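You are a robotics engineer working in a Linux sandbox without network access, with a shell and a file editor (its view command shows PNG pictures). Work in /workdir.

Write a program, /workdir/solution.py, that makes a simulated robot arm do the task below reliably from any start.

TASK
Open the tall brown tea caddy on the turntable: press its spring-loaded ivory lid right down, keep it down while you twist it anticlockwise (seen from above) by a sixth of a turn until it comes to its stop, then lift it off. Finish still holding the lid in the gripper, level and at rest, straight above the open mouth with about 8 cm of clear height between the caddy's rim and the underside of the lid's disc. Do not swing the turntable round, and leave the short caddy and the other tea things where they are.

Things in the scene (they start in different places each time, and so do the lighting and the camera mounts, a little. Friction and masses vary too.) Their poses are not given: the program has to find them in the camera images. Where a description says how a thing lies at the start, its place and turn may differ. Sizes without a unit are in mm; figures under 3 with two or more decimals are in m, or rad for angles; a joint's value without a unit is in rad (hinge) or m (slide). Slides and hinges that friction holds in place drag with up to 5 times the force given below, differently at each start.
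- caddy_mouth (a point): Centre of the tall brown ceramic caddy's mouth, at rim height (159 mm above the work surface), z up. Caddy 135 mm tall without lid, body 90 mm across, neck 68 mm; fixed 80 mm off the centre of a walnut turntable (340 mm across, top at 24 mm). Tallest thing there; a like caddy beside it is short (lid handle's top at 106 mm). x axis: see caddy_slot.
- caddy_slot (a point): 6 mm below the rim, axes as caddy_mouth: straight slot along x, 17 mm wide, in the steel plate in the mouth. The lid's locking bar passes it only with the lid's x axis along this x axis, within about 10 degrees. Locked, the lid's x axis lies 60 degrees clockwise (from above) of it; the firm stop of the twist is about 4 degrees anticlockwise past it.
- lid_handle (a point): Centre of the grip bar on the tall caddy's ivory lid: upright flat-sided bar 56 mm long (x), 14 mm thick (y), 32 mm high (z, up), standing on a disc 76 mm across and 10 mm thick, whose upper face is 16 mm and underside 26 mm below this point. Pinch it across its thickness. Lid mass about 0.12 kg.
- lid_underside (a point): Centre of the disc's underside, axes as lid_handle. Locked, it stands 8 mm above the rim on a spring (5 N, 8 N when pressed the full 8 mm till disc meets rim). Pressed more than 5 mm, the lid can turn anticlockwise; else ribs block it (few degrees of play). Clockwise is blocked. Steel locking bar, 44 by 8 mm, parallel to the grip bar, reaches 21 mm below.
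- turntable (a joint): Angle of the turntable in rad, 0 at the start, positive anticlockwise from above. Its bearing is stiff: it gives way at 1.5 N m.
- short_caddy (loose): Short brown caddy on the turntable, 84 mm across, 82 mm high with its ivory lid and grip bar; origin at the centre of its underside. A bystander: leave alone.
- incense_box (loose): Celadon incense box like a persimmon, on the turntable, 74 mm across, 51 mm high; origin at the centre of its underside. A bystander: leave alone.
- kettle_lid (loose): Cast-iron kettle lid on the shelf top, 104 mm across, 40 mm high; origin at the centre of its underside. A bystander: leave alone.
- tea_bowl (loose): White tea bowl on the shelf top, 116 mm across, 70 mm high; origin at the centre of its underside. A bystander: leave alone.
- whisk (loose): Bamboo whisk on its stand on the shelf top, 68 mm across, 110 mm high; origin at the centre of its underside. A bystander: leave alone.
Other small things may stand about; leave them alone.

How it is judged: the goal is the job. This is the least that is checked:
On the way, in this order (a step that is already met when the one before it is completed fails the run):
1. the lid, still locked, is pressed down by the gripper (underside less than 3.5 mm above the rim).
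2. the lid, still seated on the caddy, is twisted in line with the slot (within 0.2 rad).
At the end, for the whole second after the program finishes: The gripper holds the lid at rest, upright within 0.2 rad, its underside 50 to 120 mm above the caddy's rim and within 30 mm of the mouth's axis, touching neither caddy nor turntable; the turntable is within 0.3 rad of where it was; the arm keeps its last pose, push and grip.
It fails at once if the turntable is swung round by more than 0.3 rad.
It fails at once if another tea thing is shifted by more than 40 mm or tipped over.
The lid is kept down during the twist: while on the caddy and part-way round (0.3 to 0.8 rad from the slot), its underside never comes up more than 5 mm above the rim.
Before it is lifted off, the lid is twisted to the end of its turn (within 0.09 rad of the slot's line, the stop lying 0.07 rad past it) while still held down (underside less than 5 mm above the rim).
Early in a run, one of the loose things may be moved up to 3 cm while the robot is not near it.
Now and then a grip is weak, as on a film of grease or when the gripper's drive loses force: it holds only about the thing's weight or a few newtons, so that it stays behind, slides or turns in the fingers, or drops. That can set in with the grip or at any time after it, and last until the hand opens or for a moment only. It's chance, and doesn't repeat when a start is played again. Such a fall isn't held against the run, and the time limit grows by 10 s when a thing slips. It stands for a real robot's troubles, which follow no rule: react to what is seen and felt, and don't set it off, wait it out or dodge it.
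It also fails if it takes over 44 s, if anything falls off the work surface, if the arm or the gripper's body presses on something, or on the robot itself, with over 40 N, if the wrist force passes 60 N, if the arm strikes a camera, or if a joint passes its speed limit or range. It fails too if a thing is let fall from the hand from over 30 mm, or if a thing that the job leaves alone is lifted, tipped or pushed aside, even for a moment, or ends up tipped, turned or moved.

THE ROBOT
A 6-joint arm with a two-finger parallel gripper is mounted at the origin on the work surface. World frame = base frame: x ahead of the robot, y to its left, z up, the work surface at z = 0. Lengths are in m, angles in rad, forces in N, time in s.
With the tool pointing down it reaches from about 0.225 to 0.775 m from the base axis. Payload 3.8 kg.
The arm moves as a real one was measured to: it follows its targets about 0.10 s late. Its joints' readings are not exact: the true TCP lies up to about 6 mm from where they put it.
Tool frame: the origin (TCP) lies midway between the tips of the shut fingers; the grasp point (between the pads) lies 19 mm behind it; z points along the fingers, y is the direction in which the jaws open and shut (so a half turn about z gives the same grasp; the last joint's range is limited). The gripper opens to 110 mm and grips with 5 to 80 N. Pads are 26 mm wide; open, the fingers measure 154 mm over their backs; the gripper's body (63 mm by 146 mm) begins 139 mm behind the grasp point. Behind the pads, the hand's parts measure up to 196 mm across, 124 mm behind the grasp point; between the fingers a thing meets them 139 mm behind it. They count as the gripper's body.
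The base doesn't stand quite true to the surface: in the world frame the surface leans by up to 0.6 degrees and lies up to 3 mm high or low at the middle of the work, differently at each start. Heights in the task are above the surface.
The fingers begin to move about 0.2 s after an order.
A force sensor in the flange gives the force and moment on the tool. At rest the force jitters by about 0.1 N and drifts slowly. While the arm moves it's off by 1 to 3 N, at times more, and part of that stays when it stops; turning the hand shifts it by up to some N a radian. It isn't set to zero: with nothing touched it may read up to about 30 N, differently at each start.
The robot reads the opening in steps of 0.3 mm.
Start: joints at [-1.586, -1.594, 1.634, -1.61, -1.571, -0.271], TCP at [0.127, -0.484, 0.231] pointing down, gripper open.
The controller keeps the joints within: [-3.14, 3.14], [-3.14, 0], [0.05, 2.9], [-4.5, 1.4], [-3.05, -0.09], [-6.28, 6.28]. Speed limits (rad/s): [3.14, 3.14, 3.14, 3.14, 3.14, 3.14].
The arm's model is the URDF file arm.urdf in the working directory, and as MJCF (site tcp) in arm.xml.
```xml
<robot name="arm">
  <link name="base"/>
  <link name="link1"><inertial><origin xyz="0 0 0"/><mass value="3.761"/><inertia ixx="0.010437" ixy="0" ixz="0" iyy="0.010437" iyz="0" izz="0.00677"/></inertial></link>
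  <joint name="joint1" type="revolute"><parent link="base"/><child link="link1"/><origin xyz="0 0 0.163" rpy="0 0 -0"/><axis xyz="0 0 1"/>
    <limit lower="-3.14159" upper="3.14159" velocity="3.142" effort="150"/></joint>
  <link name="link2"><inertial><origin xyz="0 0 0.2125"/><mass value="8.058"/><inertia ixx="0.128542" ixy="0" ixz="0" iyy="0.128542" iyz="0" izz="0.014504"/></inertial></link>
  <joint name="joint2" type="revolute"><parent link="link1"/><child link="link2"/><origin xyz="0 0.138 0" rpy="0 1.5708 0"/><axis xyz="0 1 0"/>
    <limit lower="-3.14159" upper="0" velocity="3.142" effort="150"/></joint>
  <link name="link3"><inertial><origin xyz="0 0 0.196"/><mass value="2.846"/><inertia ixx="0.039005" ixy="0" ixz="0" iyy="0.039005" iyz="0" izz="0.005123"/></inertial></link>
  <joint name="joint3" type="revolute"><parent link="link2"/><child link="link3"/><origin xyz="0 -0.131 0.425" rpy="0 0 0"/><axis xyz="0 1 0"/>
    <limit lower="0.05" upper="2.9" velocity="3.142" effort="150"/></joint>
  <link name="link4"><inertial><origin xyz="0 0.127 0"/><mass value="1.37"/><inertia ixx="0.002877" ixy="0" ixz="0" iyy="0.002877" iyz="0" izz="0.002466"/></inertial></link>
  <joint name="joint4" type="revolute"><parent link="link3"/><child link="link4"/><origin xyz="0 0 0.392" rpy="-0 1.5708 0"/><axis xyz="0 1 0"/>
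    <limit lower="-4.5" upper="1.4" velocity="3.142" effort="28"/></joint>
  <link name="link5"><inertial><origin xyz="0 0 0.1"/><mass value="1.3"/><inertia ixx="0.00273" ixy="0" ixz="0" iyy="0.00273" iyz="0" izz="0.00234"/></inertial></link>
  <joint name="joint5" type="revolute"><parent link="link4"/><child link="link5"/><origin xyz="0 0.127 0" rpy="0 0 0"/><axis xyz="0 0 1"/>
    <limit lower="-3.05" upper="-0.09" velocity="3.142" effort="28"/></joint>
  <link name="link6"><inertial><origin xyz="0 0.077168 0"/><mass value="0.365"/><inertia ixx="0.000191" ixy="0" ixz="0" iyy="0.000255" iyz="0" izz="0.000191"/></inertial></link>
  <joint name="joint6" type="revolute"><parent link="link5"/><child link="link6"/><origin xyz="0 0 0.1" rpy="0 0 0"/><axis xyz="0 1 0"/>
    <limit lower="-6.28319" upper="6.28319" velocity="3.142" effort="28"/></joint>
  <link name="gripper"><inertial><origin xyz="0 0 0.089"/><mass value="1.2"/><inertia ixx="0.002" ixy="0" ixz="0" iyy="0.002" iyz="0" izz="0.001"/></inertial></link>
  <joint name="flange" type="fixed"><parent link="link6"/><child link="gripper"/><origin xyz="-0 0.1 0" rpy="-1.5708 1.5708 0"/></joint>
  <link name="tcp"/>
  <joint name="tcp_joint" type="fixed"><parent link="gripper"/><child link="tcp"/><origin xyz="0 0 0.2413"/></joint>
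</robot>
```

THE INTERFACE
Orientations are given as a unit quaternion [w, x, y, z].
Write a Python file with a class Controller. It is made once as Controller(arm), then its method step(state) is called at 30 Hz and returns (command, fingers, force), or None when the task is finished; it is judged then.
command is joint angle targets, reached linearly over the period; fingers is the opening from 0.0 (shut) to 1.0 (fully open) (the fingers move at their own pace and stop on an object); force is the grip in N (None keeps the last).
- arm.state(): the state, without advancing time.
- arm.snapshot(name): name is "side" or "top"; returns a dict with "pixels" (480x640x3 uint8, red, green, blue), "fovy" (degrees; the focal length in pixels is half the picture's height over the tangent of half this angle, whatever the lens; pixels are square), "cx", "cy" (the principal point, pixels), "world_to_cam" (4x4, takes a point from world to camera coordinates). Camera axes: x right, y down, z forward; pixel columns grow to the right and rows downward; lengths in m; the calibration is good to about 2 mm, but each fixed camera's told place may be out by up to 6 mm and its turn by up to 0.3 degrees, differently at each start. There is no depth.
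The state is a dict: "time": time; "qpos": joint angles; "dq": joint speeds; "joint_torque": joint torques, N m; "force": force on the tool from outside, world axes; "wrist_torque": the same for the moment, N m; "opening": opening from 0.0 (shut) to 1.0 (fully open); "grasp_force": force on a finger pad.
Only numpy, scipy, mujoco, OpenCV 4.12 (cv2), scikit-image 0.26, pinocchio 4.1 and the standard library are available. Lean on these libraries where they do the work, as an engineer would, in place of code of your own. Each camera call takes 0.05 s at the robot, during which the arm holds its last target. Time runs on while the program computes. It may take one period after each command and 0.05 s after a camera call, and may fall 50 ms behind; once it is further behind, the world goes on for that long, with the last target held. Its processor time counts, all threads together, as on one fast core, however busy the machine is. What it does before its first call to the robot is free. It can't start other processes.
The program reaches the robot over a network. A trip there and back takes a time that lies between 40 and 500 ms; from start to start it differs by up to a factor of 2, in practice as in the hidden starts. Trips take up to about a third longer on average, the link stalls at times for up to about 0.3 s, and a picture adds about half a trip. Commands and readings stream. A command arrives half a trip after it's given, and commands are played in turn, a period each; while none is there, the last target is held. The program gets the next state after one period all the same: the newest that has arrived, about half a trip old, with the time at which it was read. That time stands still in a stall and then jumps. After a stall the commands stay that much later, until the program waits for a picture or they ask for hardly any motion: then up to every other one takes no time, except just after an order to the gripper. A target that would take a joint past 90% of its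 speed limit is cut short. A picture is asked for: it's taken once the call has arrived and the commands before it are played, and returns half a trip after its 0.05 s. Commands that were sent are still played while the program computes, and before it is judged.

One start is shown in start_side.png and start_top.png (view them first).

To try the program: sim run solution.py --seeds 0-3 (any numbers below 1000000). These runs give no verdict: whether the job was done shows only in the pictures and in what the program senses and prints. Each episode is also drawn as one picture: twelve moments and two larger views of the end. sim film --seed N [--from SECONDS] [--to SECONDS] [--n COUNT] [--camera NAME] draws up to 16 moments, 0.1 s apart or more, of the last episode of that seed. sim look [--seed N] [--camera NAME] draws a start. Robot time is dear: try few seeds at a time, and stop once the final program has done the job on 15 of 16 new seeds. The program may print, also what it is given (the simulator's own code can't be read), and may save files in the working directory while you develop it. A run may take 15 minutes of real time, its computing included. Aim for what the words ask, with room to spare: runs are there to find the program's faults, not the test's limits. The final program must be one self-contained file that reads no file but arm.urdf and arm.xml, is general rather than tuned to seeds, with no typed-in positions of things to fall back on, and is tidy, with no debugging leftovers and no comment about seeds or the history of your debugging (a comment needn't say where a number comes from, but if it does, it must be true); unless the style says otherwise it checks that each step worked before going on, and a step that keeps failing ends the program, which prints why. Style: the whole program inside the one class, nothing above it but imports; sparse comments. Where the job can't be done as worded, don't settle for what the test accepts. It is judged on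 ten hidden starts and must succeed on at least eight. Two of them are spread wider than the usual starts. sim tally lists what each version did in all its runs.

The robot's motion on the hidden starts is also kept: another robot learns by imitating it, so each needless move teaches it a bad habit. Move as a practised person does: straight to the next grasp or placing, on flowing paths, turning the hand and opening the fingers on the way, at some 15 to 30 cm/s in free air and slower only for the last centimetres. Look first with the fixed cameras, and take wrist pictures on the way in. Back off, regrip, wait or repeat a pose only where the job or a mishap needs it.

View /workdir/start_side.png

View /workdir/start_top.png

```bash
cd /workdir; ls -la; cat arm.xml; sim --help; nproc; python --version
```

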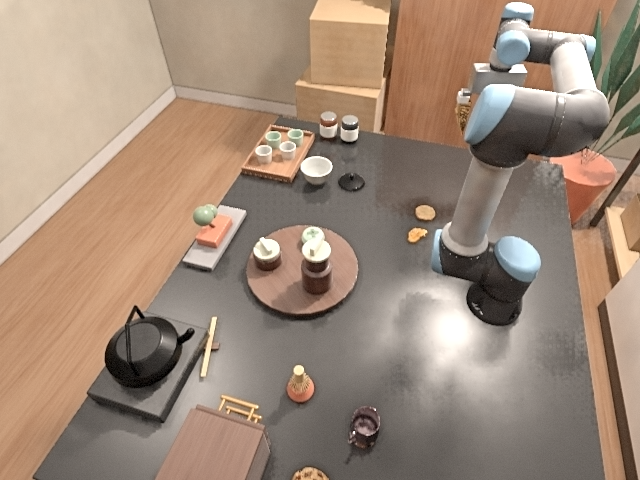

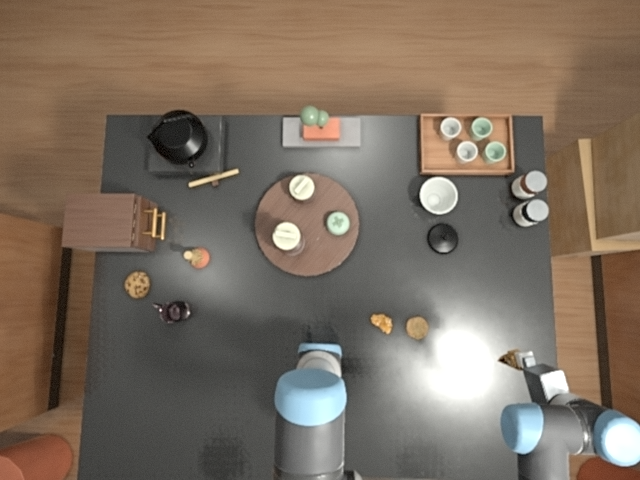

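```text
total 820
drwxr-xr-x  3 agent agent   4096 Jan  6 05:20 .
drwxr-xr-x 23 root  root    4096 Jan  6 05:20 ..
-rw-r--r--  1 agent agent   2853 Jan  1  1970 arm.urdf
-rw-r--r--  1 agent agent   1907 Jan  1  1970 arm.xml
drwxr-xr-x  2 agent agent   4096 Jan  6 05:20 pics
-rw-r--r--  1 agent agent 424172 Jan  1  1970 start_side.png
-rw-r--r--  1 agent agent 392417 Jan  1  1970 start_top.png
<mujoco model="arm">
  <compiler angle="radian" eulerseq="XYZ"/>
  <worldbody>
    <body name="link1" pos="0 0 0.163" euler="0 0 -0">
      <joint name="joint1" axis="0 0 1" range="-3.14159 3.14159" armature="2.93"/>
      <inertial pos="0 0 0" mass="3.761" fullinertia="0.010437 0.010437 0.00677 0 0 0"/>
      <body name="link2" pos="0 0.138 0" euler="0 1.5708 0">
        <joint name="joint2" axis="0 1 0" range="-3.14159 0" armature="2.94"/>
        <inertial pos="0 0 0.2125" mass="8.058" fullinertia="0.128542 0.128542 0.014504 0 0 0"/>
        <body name="link3" pos="0 -0.131 0.425" euler="0 0 0">
          <joint name="joint3" axis="0 1 0" range="0.05 2.9" armature="2.6"/>
          <inertial pos="0 0 0.196" mass="2.846" fullinertia="0.039005 0.039005 0.005123 0 0 0"/>
          <body name="link4" pos="0 0 0.392" euler="-0 1.5708 0">
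            <joint name="joint4" axis="0 1 0" range="-4.5 1.4" armature="0.307"/>
            <inertial pos="0 0.127 0" mass="1.37" fullinertia="0.002877 0.002877 0.002466 0 0 0"/>
            <body name="link5" pos="0 0.127 0" euler="0 0 0">
              <joint name="joint5" axis="0 0 1" range="-3.05 -0.09" armature="0.302"/>
              <inertial pos="0 0 0.1" mass="1.3" fullinertia="0.00273 0.00273 0.00234 0 0 0"/>
              <body name="link6" pos="0 0 0.1" euler="0 0 0">
                <joint name="joint6" axis="0 1 0" range="-6.28319 6.28319" armature="0.292"/>
                <inertial pos="0 0.077168 0" mass="0.365" fullinertia="0.000191 0.000255 0.000191 0 0 0"/>
                <body name="gripper" pos="-0 0.1 0" euler="-1.5708 1.5708 0">
                  <inertial pos="0 0 0.089" mass="1.2" diaginertia="0.002 0.002 0.001"/>
                  <site name="tcp" pos="0 0 0.2413"/>
                </body>
              </body>
            </body>
          </body>
        </body>
      </body>
    </body>
  </worldbody>
</mujoco>usage: sim [-h] {run,look,film,tally} ...

positional arguments:
  {run,look,film,tally}

options:
  -h, --help            show this help message and exit
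4
Python 3.13.15
```

```bash
cd /workdir; for c in run look film tally; do sim $c --help; done; ls pics; python -c "
import cv2
for n,(x,y) in dict(side=(305,265),top=(300,225)).items():
    im=cv2.imread(f'start_{n}.png'); c=im[y-60:y+60,x-60:x+60]; cv2.imwrite(f'/tmp/c_{n}.png',cv2.resize(c,None,fx=7,fy=7,interpolation=cv2.INTER_NEAREST))
import numpy as np
cv2.imwrite('/tmp/c.png',np.hstack([cv2.imread('/tmp/c_side.png'),cv2.imread('/tmp/c_top.png')]))
"
```

View /tmp/c.png

```text
usage: sim run [-h] [--seeds SEEDS] [--film] program

positional arguments:
  program

options:
  -h, --help     show this help message and exit
  --seeds SEEDS
  --film
usage: sim look [-h] [--seed SEED] [--camera CAMERA]

options:
  -h, --help       show this help message and exit
  --seed SEED
  --camera CAMERA
usage: sim film [-h] [--seed SEED] [--from START] [--to STOP] [--n N]
                [--camera CAMERA]

options:
  -h, --help       show this help message and exit
  --seed SEED
  --from START
  --to STOP
  --n N
  --camera CAMERA
usage: sim tally [-h] [program]

positional arguments:
  program

options:
  -h, --help  show this help message and exit
```

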